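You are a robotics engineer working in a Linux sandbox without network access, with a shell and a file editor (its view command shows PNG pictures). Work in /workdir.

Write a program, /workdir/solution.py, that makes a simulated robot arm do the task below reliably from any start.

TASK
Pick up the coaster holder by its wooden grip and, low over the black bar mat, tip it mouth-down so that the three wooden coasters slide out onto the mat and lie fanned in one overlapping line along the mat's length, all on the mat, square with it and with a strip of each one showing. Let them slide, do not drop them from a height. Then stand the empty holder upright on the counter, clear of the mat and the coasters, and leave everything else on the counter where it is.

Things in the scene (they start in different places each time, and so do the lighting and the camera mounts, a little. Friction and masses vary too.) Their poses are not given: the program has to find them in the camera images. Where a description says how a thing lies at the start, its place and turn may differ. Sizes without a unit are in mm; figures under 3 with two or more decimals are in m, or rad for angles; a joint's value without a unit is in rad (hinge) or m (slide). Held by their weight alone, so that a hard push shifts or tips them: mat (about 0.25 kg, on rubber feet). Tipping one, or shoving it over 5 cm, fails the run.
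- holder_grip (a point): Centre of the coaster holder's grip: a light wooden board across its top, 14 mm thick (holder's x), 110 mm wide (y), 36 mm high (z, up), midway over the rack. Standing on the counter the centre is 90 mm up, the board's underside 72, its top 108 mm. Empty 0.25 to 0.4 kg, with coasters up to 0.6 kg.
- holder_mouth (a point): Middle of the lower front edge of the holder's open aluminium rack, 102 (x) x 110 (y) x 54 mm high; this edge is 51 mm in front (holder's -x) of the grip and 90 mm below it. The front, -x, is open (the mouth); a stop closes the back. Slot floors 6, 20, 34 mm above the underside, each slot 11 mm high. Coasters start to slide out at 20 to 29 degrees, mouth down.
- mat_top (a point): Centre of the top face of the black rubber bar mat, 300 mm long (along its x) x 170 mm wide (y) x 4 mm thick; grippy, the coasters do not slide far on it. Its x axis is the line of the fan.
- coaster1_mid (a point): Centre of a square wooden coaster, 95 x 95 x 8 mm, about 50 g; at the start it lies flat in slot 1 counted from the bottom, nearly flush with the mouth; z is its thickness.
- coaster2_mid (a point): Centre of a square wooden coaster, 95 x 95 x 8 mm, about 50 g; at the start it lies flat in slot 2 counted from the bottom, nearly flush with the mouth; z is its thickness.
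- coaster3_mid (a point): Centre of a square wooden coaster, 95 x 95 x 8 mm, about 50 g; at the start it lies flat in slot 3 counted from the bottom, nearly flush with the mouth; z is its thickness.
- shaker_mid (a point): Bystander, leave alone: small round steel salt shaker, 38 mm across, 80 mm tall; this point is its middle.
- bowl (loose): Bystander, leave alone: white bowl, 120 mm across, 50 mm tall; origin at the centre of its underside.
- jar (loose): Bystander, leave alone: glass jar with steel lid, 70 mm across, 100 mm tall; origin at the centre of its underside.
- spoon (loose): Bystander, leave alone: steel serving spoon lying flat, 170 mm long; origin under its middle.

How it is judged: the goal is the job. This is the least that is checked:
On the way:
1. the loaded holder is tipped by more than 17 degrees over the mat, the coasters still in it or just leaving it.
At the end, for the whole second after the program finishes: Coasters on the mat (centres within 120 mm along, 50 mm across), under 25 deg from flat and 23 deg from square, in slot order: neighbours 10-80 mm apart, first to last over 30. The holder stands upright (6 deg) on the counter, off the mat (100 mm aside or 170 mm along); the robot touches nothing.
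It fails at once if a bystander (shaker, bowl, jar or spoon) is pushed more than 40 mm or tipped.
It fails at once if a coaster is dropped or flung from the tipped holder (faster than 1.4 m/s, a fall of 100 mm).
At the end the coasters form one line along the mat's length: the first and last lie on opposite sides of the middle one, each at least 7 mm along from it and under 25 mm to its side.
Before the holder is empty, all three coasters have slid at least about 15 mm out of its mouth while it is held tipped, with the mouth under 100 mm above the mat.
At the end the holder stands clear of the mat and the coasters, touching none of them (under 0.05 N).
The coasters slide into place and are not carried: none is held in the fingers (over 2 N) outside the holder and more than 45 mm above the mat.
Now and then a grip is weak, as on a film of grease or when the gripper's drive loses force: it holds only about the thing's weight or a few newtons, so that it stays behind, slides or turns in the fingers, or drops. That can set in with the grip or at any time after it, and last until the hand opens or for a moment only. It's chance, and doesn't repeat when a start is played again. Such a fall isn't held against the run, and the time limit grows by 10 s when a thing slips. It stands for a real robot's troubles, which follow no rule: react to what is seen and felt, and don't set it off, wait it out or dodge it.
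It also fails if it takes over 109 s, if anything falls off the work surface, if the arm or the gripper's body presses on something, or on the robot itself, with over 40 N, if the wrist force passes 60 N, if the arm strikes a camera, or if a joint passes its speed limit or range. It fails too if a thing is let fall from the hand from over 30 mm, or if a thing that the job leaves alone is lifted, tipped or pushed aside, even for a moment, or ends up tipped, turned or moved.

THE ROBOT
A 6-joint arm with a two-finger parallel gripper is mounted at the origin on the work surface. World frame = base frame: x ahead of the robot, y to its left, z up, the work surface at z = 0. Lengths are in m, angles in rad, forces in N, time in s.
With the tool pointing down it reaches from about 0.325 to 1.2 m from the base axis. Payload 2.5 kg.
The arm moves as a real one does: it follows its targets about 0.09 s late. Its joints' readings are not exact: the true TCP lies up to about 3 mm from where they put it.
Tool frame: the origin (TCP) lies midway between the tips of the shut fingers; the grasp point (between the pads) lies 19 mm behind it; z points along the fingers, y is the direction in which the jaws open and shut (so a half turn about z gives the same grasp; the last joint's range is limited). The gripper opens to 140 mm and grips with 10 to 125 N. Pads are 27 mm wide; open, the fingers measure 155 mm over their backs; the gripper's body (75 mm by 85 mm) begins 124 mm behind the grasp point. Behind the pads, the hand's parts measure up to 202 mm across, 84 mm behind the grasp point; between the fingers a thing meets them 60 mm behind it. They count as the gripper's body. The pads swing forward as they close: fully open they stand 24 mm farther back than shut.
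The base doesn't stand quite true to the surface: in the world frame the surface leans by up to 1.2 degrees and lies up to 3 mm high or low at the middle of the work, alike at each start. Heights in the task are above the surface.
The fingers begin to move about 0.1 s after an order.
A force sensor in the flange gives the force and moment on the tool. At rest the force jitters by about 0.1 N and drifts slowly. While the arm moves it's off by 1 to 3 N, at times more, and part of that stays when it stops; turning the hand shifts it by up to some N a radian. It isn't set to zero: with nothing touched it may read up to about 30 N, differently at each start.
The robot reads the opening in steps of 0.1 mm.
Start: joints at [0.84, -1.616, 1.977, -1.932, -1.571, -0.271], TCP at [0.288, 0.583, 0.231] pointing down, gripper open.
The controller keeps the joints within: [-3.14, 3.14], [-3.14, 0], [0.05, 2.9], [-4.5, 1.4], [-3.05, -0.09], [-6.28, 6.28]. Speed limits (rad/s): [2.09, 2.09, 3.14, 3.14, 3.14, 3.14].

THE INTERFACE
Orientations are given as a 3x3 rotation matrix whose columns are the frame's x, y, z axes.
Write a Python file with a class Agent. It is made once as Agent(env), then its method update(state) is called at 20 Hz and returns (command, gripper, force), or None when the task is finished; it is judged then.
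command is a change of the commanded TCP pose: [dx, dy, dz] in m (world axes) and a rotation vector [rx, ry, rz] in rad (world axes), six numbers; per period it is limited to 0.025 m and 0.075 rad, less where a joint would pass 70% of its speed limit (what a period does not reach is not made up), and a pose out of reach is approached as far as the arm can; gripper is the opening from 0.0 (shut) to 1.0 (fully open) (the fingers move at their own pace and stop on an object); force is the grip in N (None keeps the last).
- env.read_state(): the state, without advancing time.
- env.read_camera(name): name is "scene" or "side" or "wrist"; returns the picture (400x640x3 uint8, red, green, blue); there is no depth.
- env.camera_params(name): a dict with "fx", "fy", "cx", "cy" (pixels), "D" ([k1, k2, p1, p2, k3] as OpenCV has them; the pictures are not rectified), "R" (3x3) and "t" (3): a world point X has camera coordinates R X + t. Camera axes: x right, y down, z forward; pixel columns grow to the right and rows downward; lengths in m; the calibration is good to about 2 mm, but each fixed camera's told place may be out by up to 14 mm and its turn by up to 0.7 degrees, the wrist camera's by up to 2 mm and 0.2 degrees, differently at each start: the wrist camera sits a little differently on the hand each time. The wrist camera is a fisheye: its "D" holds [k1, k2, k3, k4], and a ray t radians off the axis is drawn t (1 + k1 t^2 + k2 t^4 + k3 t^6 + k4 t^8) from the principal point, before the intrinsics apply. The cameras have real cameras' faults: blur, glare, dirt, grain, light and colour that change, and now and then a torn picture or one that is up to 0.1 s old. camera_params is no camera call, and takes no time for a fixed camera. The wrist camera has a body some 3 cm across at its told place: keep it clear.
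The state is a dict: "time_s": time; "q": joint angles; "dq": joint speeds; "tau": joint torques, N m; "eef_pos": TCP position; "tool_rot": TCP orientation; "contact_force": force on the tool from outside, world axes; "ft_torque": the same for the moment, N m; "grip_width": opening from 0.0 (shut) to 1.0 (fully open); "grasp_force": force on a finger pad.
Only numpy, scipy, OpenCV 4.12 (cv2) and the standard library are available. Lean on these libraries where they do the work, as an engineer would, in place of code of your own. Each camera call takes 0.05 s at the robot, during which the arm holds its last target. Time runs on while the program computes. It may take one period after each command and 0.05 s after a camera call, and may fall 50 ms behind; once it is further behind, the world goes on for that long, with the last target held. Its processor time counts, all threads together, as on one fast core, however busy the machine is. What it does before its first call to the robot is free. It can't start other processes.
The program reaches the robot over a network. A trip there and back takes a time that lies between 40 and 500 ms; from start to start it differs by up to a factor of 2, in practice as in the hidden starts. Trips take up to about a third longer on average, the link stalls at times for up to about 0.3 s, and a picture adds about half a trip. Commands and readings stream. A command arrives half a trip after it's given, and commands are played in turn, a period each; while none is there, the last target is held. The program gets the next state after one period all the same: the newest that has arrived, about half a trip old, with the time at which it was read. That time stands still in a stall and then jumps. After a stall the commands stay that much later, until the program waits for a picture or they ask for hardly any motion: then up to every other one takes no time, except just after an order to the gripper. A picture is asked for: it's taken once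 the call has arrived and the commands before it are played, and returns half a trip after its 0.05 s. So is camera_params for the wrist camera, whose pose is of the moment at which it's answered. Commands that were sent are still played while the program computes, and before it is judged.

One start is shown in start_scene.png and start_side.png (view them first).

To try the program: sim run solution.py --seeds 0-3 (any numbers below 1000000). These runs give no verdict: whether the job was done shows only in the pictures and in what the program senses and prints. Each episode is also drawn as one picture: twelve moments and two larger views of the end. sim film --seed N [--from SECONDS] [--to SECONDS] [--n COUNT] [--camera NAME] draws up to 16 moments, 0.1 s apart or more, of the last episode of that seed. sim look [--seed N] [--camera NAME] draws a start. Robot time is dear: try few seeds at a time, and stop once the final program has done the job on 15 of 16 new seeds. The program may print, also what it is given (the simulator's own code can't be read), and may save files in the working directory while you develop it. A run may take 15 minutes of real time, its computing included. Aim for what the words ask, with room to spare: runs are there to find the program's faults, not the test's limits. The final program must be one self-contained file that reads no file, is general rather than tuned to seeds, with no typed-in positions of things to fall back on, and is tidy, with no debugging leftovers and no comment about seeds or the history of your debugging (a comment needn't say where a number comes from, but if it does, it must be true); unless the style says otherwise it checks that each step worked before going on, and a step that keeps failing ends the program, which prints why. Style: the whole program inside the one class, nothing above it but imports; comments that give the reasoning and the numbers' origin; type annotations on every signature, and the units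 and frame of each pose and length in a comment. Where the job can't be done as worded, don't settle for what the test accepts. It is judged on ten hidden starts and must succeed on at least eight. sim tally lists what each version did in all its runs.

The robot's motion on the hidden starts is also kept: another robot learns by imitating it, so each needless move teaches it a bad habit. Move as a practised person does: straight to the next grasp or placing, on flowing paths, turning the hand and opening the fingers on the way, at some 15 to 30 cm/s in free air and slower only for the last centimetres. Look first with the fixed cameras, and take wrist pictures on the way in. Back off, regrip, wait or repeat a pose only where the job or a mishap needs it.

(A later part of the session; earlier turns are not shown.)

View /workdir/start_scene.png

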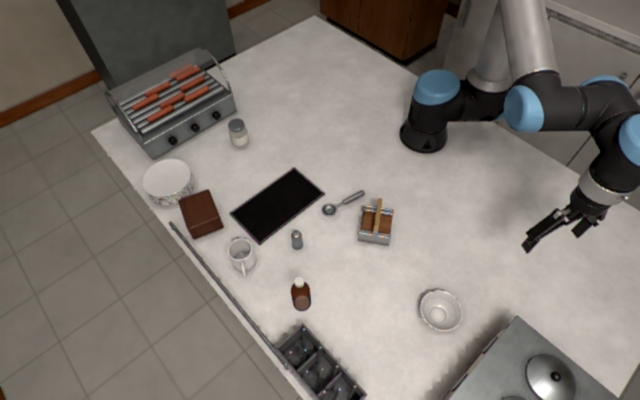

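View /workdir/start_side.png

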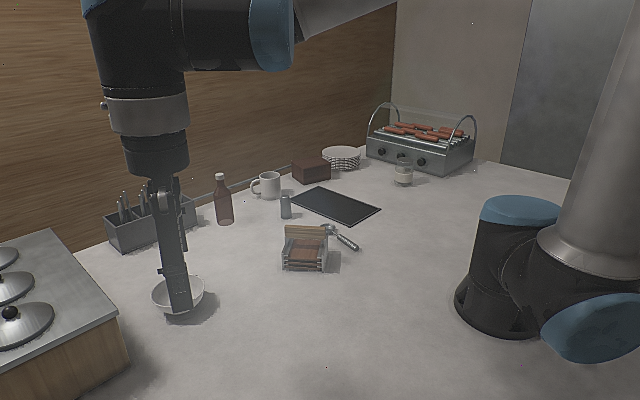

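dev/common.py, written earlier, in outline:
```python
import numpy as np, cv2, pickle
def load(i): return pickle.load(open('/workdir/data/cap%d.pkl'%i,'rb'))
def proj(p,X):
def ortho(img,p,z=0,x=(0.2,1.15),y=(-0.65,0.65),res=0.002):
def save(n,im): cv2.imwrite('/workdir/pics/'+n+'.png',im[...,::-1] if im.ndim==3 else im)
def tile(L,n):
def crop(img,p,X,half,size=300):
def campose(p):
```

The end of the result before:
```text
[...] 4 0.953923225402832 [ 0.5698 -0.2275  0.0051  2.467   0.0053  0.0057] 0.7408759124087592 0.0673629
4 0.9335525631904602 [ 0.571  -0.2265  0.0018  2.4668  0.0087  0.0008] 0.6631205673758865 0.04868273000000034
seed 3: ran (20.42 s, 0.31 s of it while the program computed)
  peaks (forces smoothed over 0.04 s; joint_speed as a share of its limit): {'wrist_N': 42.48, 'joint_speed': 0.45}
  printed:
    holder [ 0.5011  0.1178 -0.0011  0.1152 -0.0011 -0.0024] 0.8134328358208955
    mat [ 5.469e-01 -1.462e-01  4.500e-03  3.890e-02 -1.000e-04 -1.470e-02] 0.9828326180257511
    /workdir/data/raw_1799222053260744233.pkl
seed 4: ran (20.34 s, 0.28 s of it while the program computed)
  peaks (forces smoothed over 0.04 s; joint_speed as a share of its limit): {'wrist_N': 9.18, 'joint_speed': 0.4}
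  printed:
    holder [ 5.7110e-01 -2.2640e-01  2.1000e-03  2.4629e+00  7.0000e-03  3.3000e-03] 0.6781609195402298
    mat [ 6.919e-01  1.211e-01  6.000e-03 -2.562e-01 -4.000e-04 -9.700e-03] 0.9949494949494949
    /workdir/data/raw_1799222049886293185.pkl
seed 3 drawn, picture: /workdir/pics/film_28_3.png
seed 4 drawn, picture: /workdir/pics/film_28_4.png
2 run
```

View /workdir/pics/film_28_3.png

```bash
cd /workdir/dev; cat > show.py <<'E'
from common import *
import sys
L=[]
for n in sys.argv[1:]:
    D=pickle.load(open(f'../data/{n}.pkl','rb'))
    for p in D['pics']:
        if p['cam']=='wrist': im=p['im'].astype(float); L.append(np.clip(im*220/np.percentile(im,97),0,255).astype(np.uint8))
save('w',tile(L,2 if len(L)<9 else 3))
E
cat > tr.py <<'E'
from common import *
import sys
D=pickle.load(open(f'../data/{sys.argv[1]}.pkl','rb')); k=int(sys.argv[2]); f0=D['log'][0][1]['contact_force']
lo,hi=map(float,sys.argv[3:5]) if len(sys.argv)>3 else (0,999)
for tag,s,T in D['log'][::k]:
    if lo<=s['time_s']<=hi: print('%-8s %5.2f'%(tag,s['time_s']),(s['eef_pos']*1e3).round(1),'cz %.1f tilt %.1f'%(T[2,3]*1e3,np.degrees(np.arccos(min(1,-s['tool_rot'][2,2])))),'w %.1f gf %.1f'%(s['grip_width']*140,s['grasp_force']),(s['contact_force']-f0).round(1),s['ft_torque'].round(2))
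E
python3 show.py run3 run4; python3 tr.py run3 3 4 30
```

View /workdir/pics/w.png

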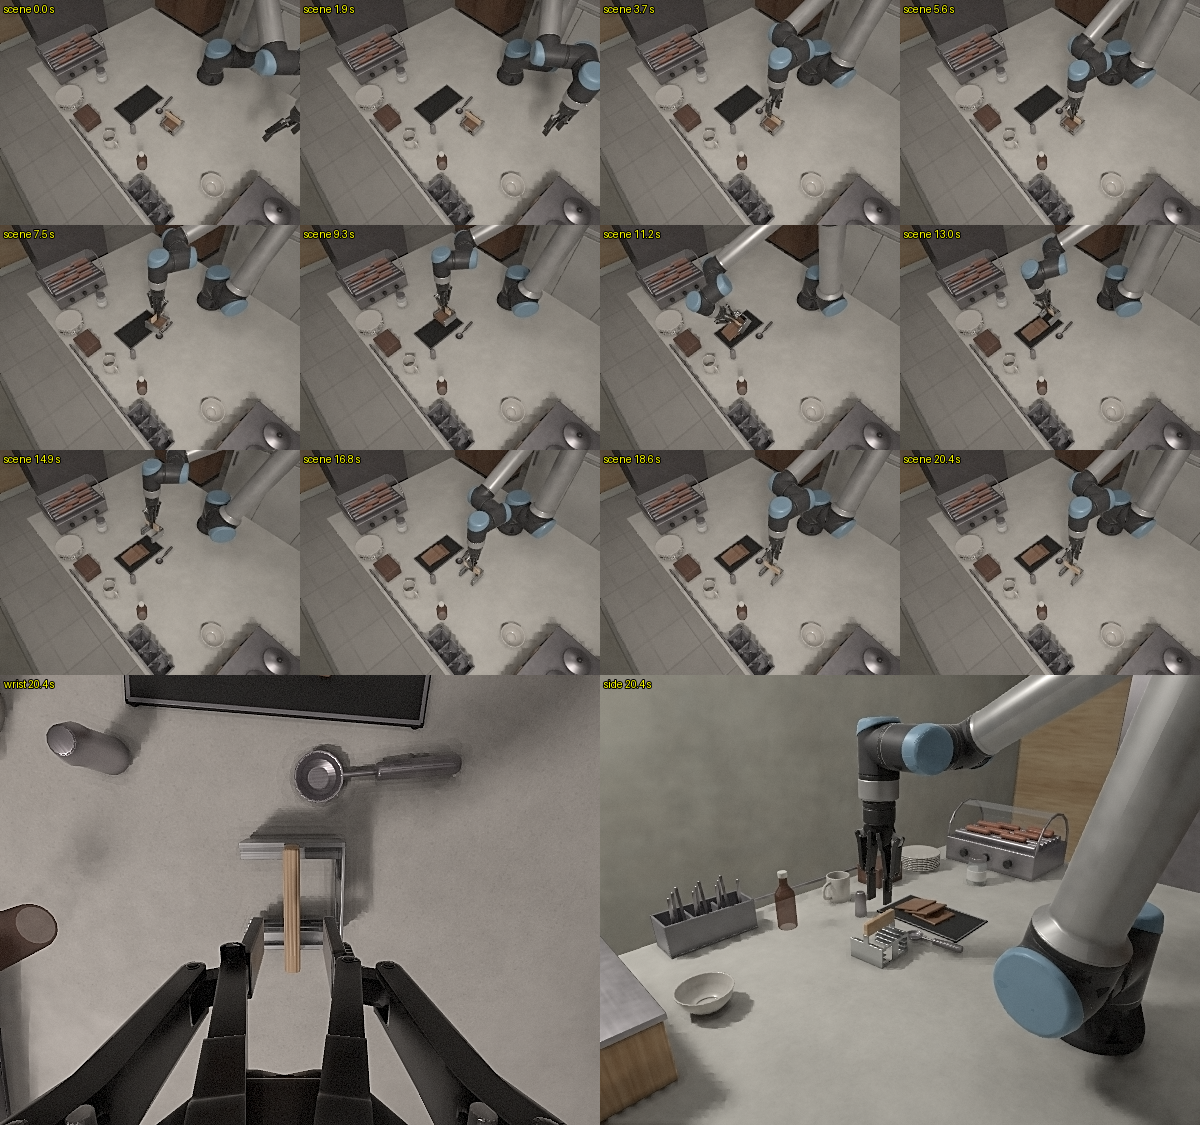

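```text
down      4.12 [505.1 120.5 149.4] cz 118.0 tilt 0.0 w 58.1 gf 0.0 [-0.9  0.2  0.3] [ 0.   -0.09 -0.04]
down      4.28 [504.3 119.8 142.1] cz 92.2 tilt 0.0 w 37.8 gf 0.0 [0.2 0.1 0.9] [ 0.   -0.09 -0.05]
down      4.42 [502.6 118.6 123.7] cz 74.8 tilt 0.0 w 37.8 gf 0.0 [-0.6  0.7  0.6] [-0.01 -0.06 -0.05]
down      4.58 [501.3 117.9  96.7] cz 70.0 tilt 0.0 w 37.8 gf 0.0 [-1.   0.6 -0.3] [-0.01 -0.06 -0.05]
close     4.72 [500.9 117.8  77.5] cz 69.9 tilt 0.0 w 37.8 gf 0.0 [-0.5  0.5 -1.3] [-0.01 -0.08 -0.05]
close     4.86 [500.8 117.8  70.6] cz 69.9 tilt 0.0 w 37.8 gf 0.0 [-0.6  0.5 -0.7] [-0.   -0.07 -0.04]
close     5.02 [501.1 117.8  69.9] cz 69.9 tilt 0.0 w 29.9 gf 0.0 [-1.   0.1 -0.4] [-0.01 -0.08 -0.05]
carry     5.17 [501.4 117.8  70.1] cz 71.1 tilt 0.0 w 11.8 gf 78.5 [-0.6  0.   2.3] [ 0.04 -0.3  -0.02]
carry     5.33 [501.4 117.8  70.1] cz 84.5 tilt 0.0 w 11.8 gf 78.8 [-0.1  0.2  2.1] [ 0.02 -0.37 -0.02]
carry     5.47 [501.2 117.8  70.5] cz 115.9 tilt 0.0 w 13.7 gf 9.4 [ 0.3  0.3 -1.8] [ 0.06 -0.64 -0.05]
carry     5.62 [500.4 117.8  79.9] cz 153.0 tilt 0.1 w 11.4 gf 82.5 [-0.6 -0.1 -7. ] [-0.05 -0.05 -0.04]
carry     5.78 [500.5 117.8 107.2] cz 177.9 tilt 0.1 w 11.4 gf 82.5 [ 0.1 -0.4 -6.2] [-0.05 -0.08 -0.05]
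carry     5.92 [500.9 117.8 142. ] cz 184.8 tilt 0.0 w 11.4 gf 82.6 [-2.2  0.9 -4.5] [-0.02 -0.06 -0.05]
carry     6.07 [501.1 115.9 171.6] cz 184.9 tilt 0.0 w 11.4 gf 82.6 [-0.7 -0.  -3. ] [ 0.07 -0.07 -0.06]
carry     6.22 [500.7 107.5 183.8] cz 184.9 tilt 0.0 w 11.4 gf 82.6 [-1.7  0.9 -4.2] [ 0.08 -0.08 -0.06]
carry     6.38 [499.8  93.7 184.6] cz 184.9 tilt 0.0 w 11.4 gf 82.6 [-1.1  1.1 -5.8] [-0.02 -0.08 -0.05]
carry     6.53 [499.   78.1 184.5] cz 184.9 tilt 0.0 w 11.4 gf 82.6 [-2.3  0.3 -5.2] [-0.04 -0.08 -0.04]
carry     6.67 [498.4  62.4 184.5] cz 184.9 tilt 0.0 w 11.4 gf 82.6 [-1.4  1.1 -4.8] [-0.05 -0.07 -0.03]
carry     6.82 [497.7  47.6 184.5] cz 184.9 tilt 0.0 w 11.4 gf 82.6 [-1.5 -0.3 -4.7] [-0.05 -0.07 -0.03]
carry     6.97 [497.   31.9 184.5] cz 184.9 tilt 0.0 w 11.4 gf 82.6 [-1.3  1.  -4.9] [-0.05 -0.07 -0.03]
carry     7.12 [496.3  15.4 184.5] cz 184.9 tilt 0.0 w 11.4 gf 82.6 [-1.  -0.1 -6.1] [-0.06 -0.07 -0.02]
carry     7.27 [495.7   0.7 184.5] cz 184.9 tilt 0.0 w 11.4 gf 82.6 [-2.1 -0.4 -5.4] [-0.06 -0.07 -0.01]
carry     7.42 [495.  -15.  184.5] cz 184.9 tilt 0.0 w 11.4 gf 82.6 [-2.1 -0.4 -5.3] [-0.06 -0.07 -0.  ]
carry     7.58 [494.4 -29.7 184.6] cz 184.9 tilt 0.0 w 11.4 gf 82.6 [-1.8 -0.1 -5. ] [ 0.11 -0.09 -0.01]
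carry     7.72 [493.8 -42.9 184.6] cz 184.9 tilt 0.0 w 11.4 gf 82.6 [-2.2 -1.7 -4.8] [-0.05 -0.07  0.01]
carry     7.88 [493.  -59.4 184.5] cz 184.9 tilt 0.1 w 11.4 gf 82.6 [-2.1 -2.1 -3.9] [-0.07 -0.08  0.02]
carry     8.03 [492.3 -75.1 184.5] cz 184.9 tilt 0.0 w 11.4 gf 82.6 [-2.6 -1.2 -3.6] [-0.06 -0.08  0.03]
carry     8.18 [491.6 -90.7 184.5] cz 184.9 tilt 0.0 w 11.4 gf 82.6 [-1.5 -2.4 -5.1] [-0.07 -0.08  0.04]
carry     8.32 [ 491.  -106.4  184.5] cz 184.3 tilt 0.0 w 11.4 gf 82.6 [-1.5 -2.  -4.6] [-0.07 -0.08  0.04]
carry     8.46 [ 490.3 -120.4  184.5] cz 174.5 tilt 0.0 w 11.4 gf 82.6 [-1.4 -1.7 -4.5] [-0.08 -0.08  0.04]
carry     8.62 [ 489.7 -136.8  184.5] cz 154.5 tilt 0.0 w 11.4 gf 82.6 [-1.2 -2.2 -4.3] [-0.17 -0.08  0.05]
carry     8.77 [ 489.5 -146.3  180.5] cz 138.6 tilt 0.0 w 11.4 gf 82.6 [-1.4 -2.4 -3.5] [-0.22 -0.08  0.05]
carry     8.93 [ 489.3 -150.   163.7] cz 135.0 tilt 0.0 w 11.4 gf 82.6 [-0.5 -3.1 -4.3] [-0.14 -0.09  0.05]
carry     9.07 [ 488.9 -150.   145.2] cz 135.0 tilt 0.1 w 11.4 gf 82.5 [-0.7 -1.5 -5.8] [-0.08 -0.07  0.05]
tip       9.60 [ 489.  -150.   134.6] cz 133.5 tilt 0.1 w 11.4 gf 82.6 [-1.6 -2.4 -4.5] [-0.07 -0.07  0.05]
tip       9.75 [ 489.  -150.1  134.6] cz 125.1 tilt 0.0 w 11.4 gf 82.6 [-1.2 -2.2 -4.3] [-0.08 -0.08  0.04]
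tip       9.90 [ 489.2 -150.   133.7] cz 110.5 tilt 0.0 w 11.4 gf 82.6 [-1.4 -2.4 -3.6] [-0.08 -0.07  0.04]
tip      10.05 [ 489.9 -149.8  127.2] cz 98.0 tilt 0.0 w 11.4 gf 82.6 [-1.2 -1.8 -4.3] [-0.07 -0.07  0.05]
tip      10.19 [ 491.1 -149.3  114.6] cz 94.9 tilt 0.1 w 11.4 gf 82.6 [-1.9 -2.  -4.6] [-0.1   0.01  0.04]
tip      10.35 [ 494.5 -148.2  100.1] cz 98.5 tilt 2.1 w 11.4 gf 82.6 [-3.1 -2.4 -5.7] [-0.08 -0.01  0.05]
tip      10.49 [ 501.8 -147.6   94.7] cz 101.6 tilt 7.1 w 11.4 gf 82.6 [-3.9 -2.3 -4.5] [-0.07 -0.39  0.05]
tip      10.65 [ 515.6 -147.2   97.3] cz 102.7 tilt 15.4 w 11.4 gf 82.6 [-3.1 -2.1 -6. ] [-0.01 -1.04  0.07]
tip      10.80 [ 533.8 -146.7  100.8] cz 102.9 tilt 23.7 w 11.4 gf 82.6 [-1.3 -1.8 -4.4] [ 0.   -1.76  0.08]
tip      10.93 [ 549.7 -146.1  102.2] cz 102.9 tilt 29.7 w 11.4 gf 82.7 [ 0.2 -2.4 -4.1] [ 0.03 -2.18  0.08]
tip      11.10 [ 560.7 -145.6  102.4] cz 102.9 tilt 33.4 w 11.4 gf 82.7 [-0.  -2.  -4.4] [ 0.04 -2.21  0.08]
draw     11.24 [ 562.2 -145.5  102.5] cz 103.0 tilt 34.0 w 11.4 gf 82.8 [-1.7 -2.4 -3.3] [-0.01 -1.95  0.1 ]
draw     11.40 [ 562.2 -145.5  102.7] cz 104.6 tilt 34.0 w 11.4 gf 82.7 [-1.2 -2.2 -3.9] [ 0.01 -2.16  0.1 ]
draw     11.55 [ 562.  -145.6  102.8] cz 108.3 tilt 34.0 w 11.4 gf 82.7 [-1.2 -2.5 -4.2] [ 0.01 -2.21  0.11]
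draw     11.70 [ 560.3 -145.6  103.9] cz 113.2 tilt 34.0 w 11.4 gf 82.7 [-1.1 -2.4 -4.1] [ 0.04 -2.18  0.09]
draw     11.85 [ 555.5 -145.8  107.1] cz 118.2 tilt 34.0 w 11.4 gf 82.7 [-0.5 -2.  -4.6] [ 0.04 -2.16  0.09]
draw     12.00 [ 548.6 -146.   111.9] cz 123.2 tilt 34.0 w 11.4 gf 82.8 [-0.8 -1.8 -4.1] [ 0.04 -2.07  0.08]
draw     12.15 [ 541.2 -146.3  116.9] cz 126.3 tilt 34.0 w 11.4 gf 82.7 [-1.  -2.3 -3.8] [ 0.03 -2.1   0.08]
draw     12.30 [ 533.7 -146.6  121.9] cz 123.8 tilt 34.0 w 11.4 gf 82.8 [-1.2 -2.1 -3.6] [ 0.04 -2.14  0.08]
draw     12.44 [ 524.9 -147.   125.4] cz 116.0 tilt 33.0 w 11.4 gf 82.8 [ 0.8 -2.  -4.2] [ 0.04 -2.25  0.08]
draw     12.59 [ 508.9 -147.7  124.7] cz 109.3 tilt 29.0 w 11.4 gf 82.6 [-0.1 -1.2 -5.2] [ 0.06 -2.14  0.01]
draw     12.75 [ 486.6 -148.5  117.9] cz 108.8 tilt 22.3 w 11.4 gf 82.7 [-1.  -2.9 -3.3] [-0.03 -1.35  0.09]
draw     12.90 [ 467.8 -149.   110.6] cz 110.4 tilt 17.2 w 11.4 gf 82.7 [-1.7 -1.8 -4.2] [-0.05 -0.93  0.08]
draw     13.04 [ 456.  -149.4  108.5] cz 111.0 tilt 15.3 w 11.4 gf 82.8 [-1.8 -2.3 -3.2] [-0.03 -0.85  0.07]
level    13.19 [ 449.1 -149.8  109.9] cz 111.2 tilt 15.0 w 11.4 gf 82.8 [-1.2 -2.3 -3.5] [-0.02 -0.91  0.07]
level    13.34 [ 446.  -150.   110.8] cz 117.4 tilt 15.0 w 11.4 gf 82.8 [-1.5 -2.2 -3.2] [-0.03 -0.93  0.07]
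level    13.49 [ 445.4 -150.   111. ] cz 131.3 tilt 15.0 w 11.4 gf 82.8 [ 0.2 -1.9 -3.9] [-0.01 -1.1   0.06]
level    13.65 [ 442.4 -150.1  115.2] cz 139.6 tilt 12.9 w 11.4 gf 82.8 [ 1.8 -2.  -5. ] [-0.03 -1.21  0.06]
level    13.80 [ 433.9 -150.4  127.8] cz 140.3 tilt 6.6 w 11.4 gf 82.8 [-2.3 -2.6 -2.2] [-0.05 -0.41  0.06]
back     14.30 [ 425.2 -150.7  140. ] cz 141.7 tilt 0.0 w 11.4 gf 82.7 [-1.1 -2.1 -3.6] [-0.06 -0.08  0.04]
back     14.44 [ 425.3 -150.7  140. ] cz 156.1 tilt 0.0 w 11.4 gf 82.7 [-1.  -1.8 -3.7] [-0.06 -0.08  0.05]
back     14.59 [ 425.2 -150.6  140.6] cz 177.4 tilt 0.0 w 11.4 gf 82.7 [-1.3 -2.1 -4.5] [-0.08 -0.09  0.04]
back     14.75 [ 425.1 -150.3  151.4] cz 185.9 tilt 0.1 w 11.4 gf 82.7 [-1.4 -1.7 -4.8] [-0.14 -0.04  0.05]
back     14.88 [ 426.5 -146.6  170.1] cz 186.0 tilt 0.0 w 11.4 gf 82.7 [-2.6 -3.6 -2.5] [-0.3   0.02  0.05]
back     15.05 [ 433.2 -124.4  184.7] cz 186.0 tilt 0.0 w 11.4 gf 82.8 [-2.6 -5.1 -2.3] [-0.37  0.01  0.04]
back     15.20 [443.7 -86.6 185.8] cz 186.0 tilt 0.0 w 11.4 gf 82.8 [-1.5 -2.8 -2.4] [-0.13 -0.04  0.05]
back     15.35 [455.7 -43.4 185.8] cz 186.0 tilt 0.0 w 11.4 gf 82.7 [-1.2 -1.8 -4. ] [-0.05 -0.07  0.05]
back     15.49 [467.2  -2.5 185.8] cz 185.7 tilt 0.0 w 11.4 gf 82.7 [-0.8 -2.4 -2.9] [-0.05 -0.07  0.04]
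back     15.64 [479.4  40.7 185.8] cz 179.5 tilt 0.0 w 11.4 gf 82.7 [ 0.1 -2.  -2.6] [-0.03 -0.09  0.05]
back     15.80 [491.3  83.1 185.7] cz 160.7 tilt 0.0 w 11.4 gf 82.7 [-0.4 -1.1 -3.4] [ 0.21 -0.15  0.03]
back     15.95 [498.6 109.  181.3] cz 133.0 tilt 0.0 w 11.4 gf 82.8 [-0.3 -0.7 -2. ] [ 0.27 -0.17  0.04]
back     16.10 [501.  117.2 165.6] cz 104.4 tilt 0.0 w 11.4 gf 82.8 [-1.4 -1.4 -2.7] [ 0.05 -0.11  0.04]
back     16.24 [501.1 117.8 141.1] cz 81.8 tilt 0.0 w 11.4 gf 82.7 [-0.6 -2.5 -2.2] [-0.06 -0.08  0.04]
back     16.40 [501.  117.8 110.8] cz 71.6 tilt 0.0 w 11.4 gf 82.7 [-2.1 -2.9 -3.3] [-0.07 -0.09  0.05]
back     16.55 [500.7 117.8  86.2] cz 70.4 tilt 0.1 w 11.4 gf 82.7 [-0.8 -2.5 -4.7] [-0.06 -0.09  0.04]
back     16.70 [501.1 117.9  73.5] cz 70.4 tilt 0.0 w 11.4 gf 87.2 [-9.5  6.4 34.8] [ 1.79  2.39 -0.13]
open     16.85 [503.3 117.9  72.6] cz 70.4 tilt 0.2 w 11.6 gf 88.2 [-11.    7.1  40.2] [ 1.72  2.94 -0.27]
open     16.99 [503.3 117.9  72.6] cz 70.4 tilt 0.3 w 11.6 gf 88.1 [-11.    6.7  39.3] [ 1.56  2.96 -0.27]
open     17.14 [502.6 117.8  71.9] cz 70.4 tilt 0.2 w 19.5 gf 0.0 [-1.4 -1.5 -1.6] [-0.05  0.01  0.05]
open     17.29 [501.1 117.8  70.5] cz 75.5 tilt 0.0 w 42.0 gf 0.0 [-0.8 -2.  -0.4] [-0.04 -0.07  0.05]
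open     17.44 [501.1 117.8  70.5] cz 99.9 tilt 0.0 w 42.0 gf 0.0 [-1.  -1.8  0. ] [-0.04 -0.08  0.04]
open     17.60 [500.8 117.8  73.5] cz 132.4 tilt 0.0 w 42.0 gf 0.0 [-1.  -1.9 -1.9] [-0.05 -0.07  0.05]
open     17.74 [500.7 117.8  91.4] cz 149.1 tilt 0.1 w 42.0 gf 0.0 [-0.7 -2.4 -1.4] [-0.04 -0.06  0.05]
open     17.89 [501.2 117.8 123.3] cz 150.4 tilt 0.0 w 42.0 gf 0.0 [-1.8 -2.1  0.2] [-0.04 -0.06  0.05]
```

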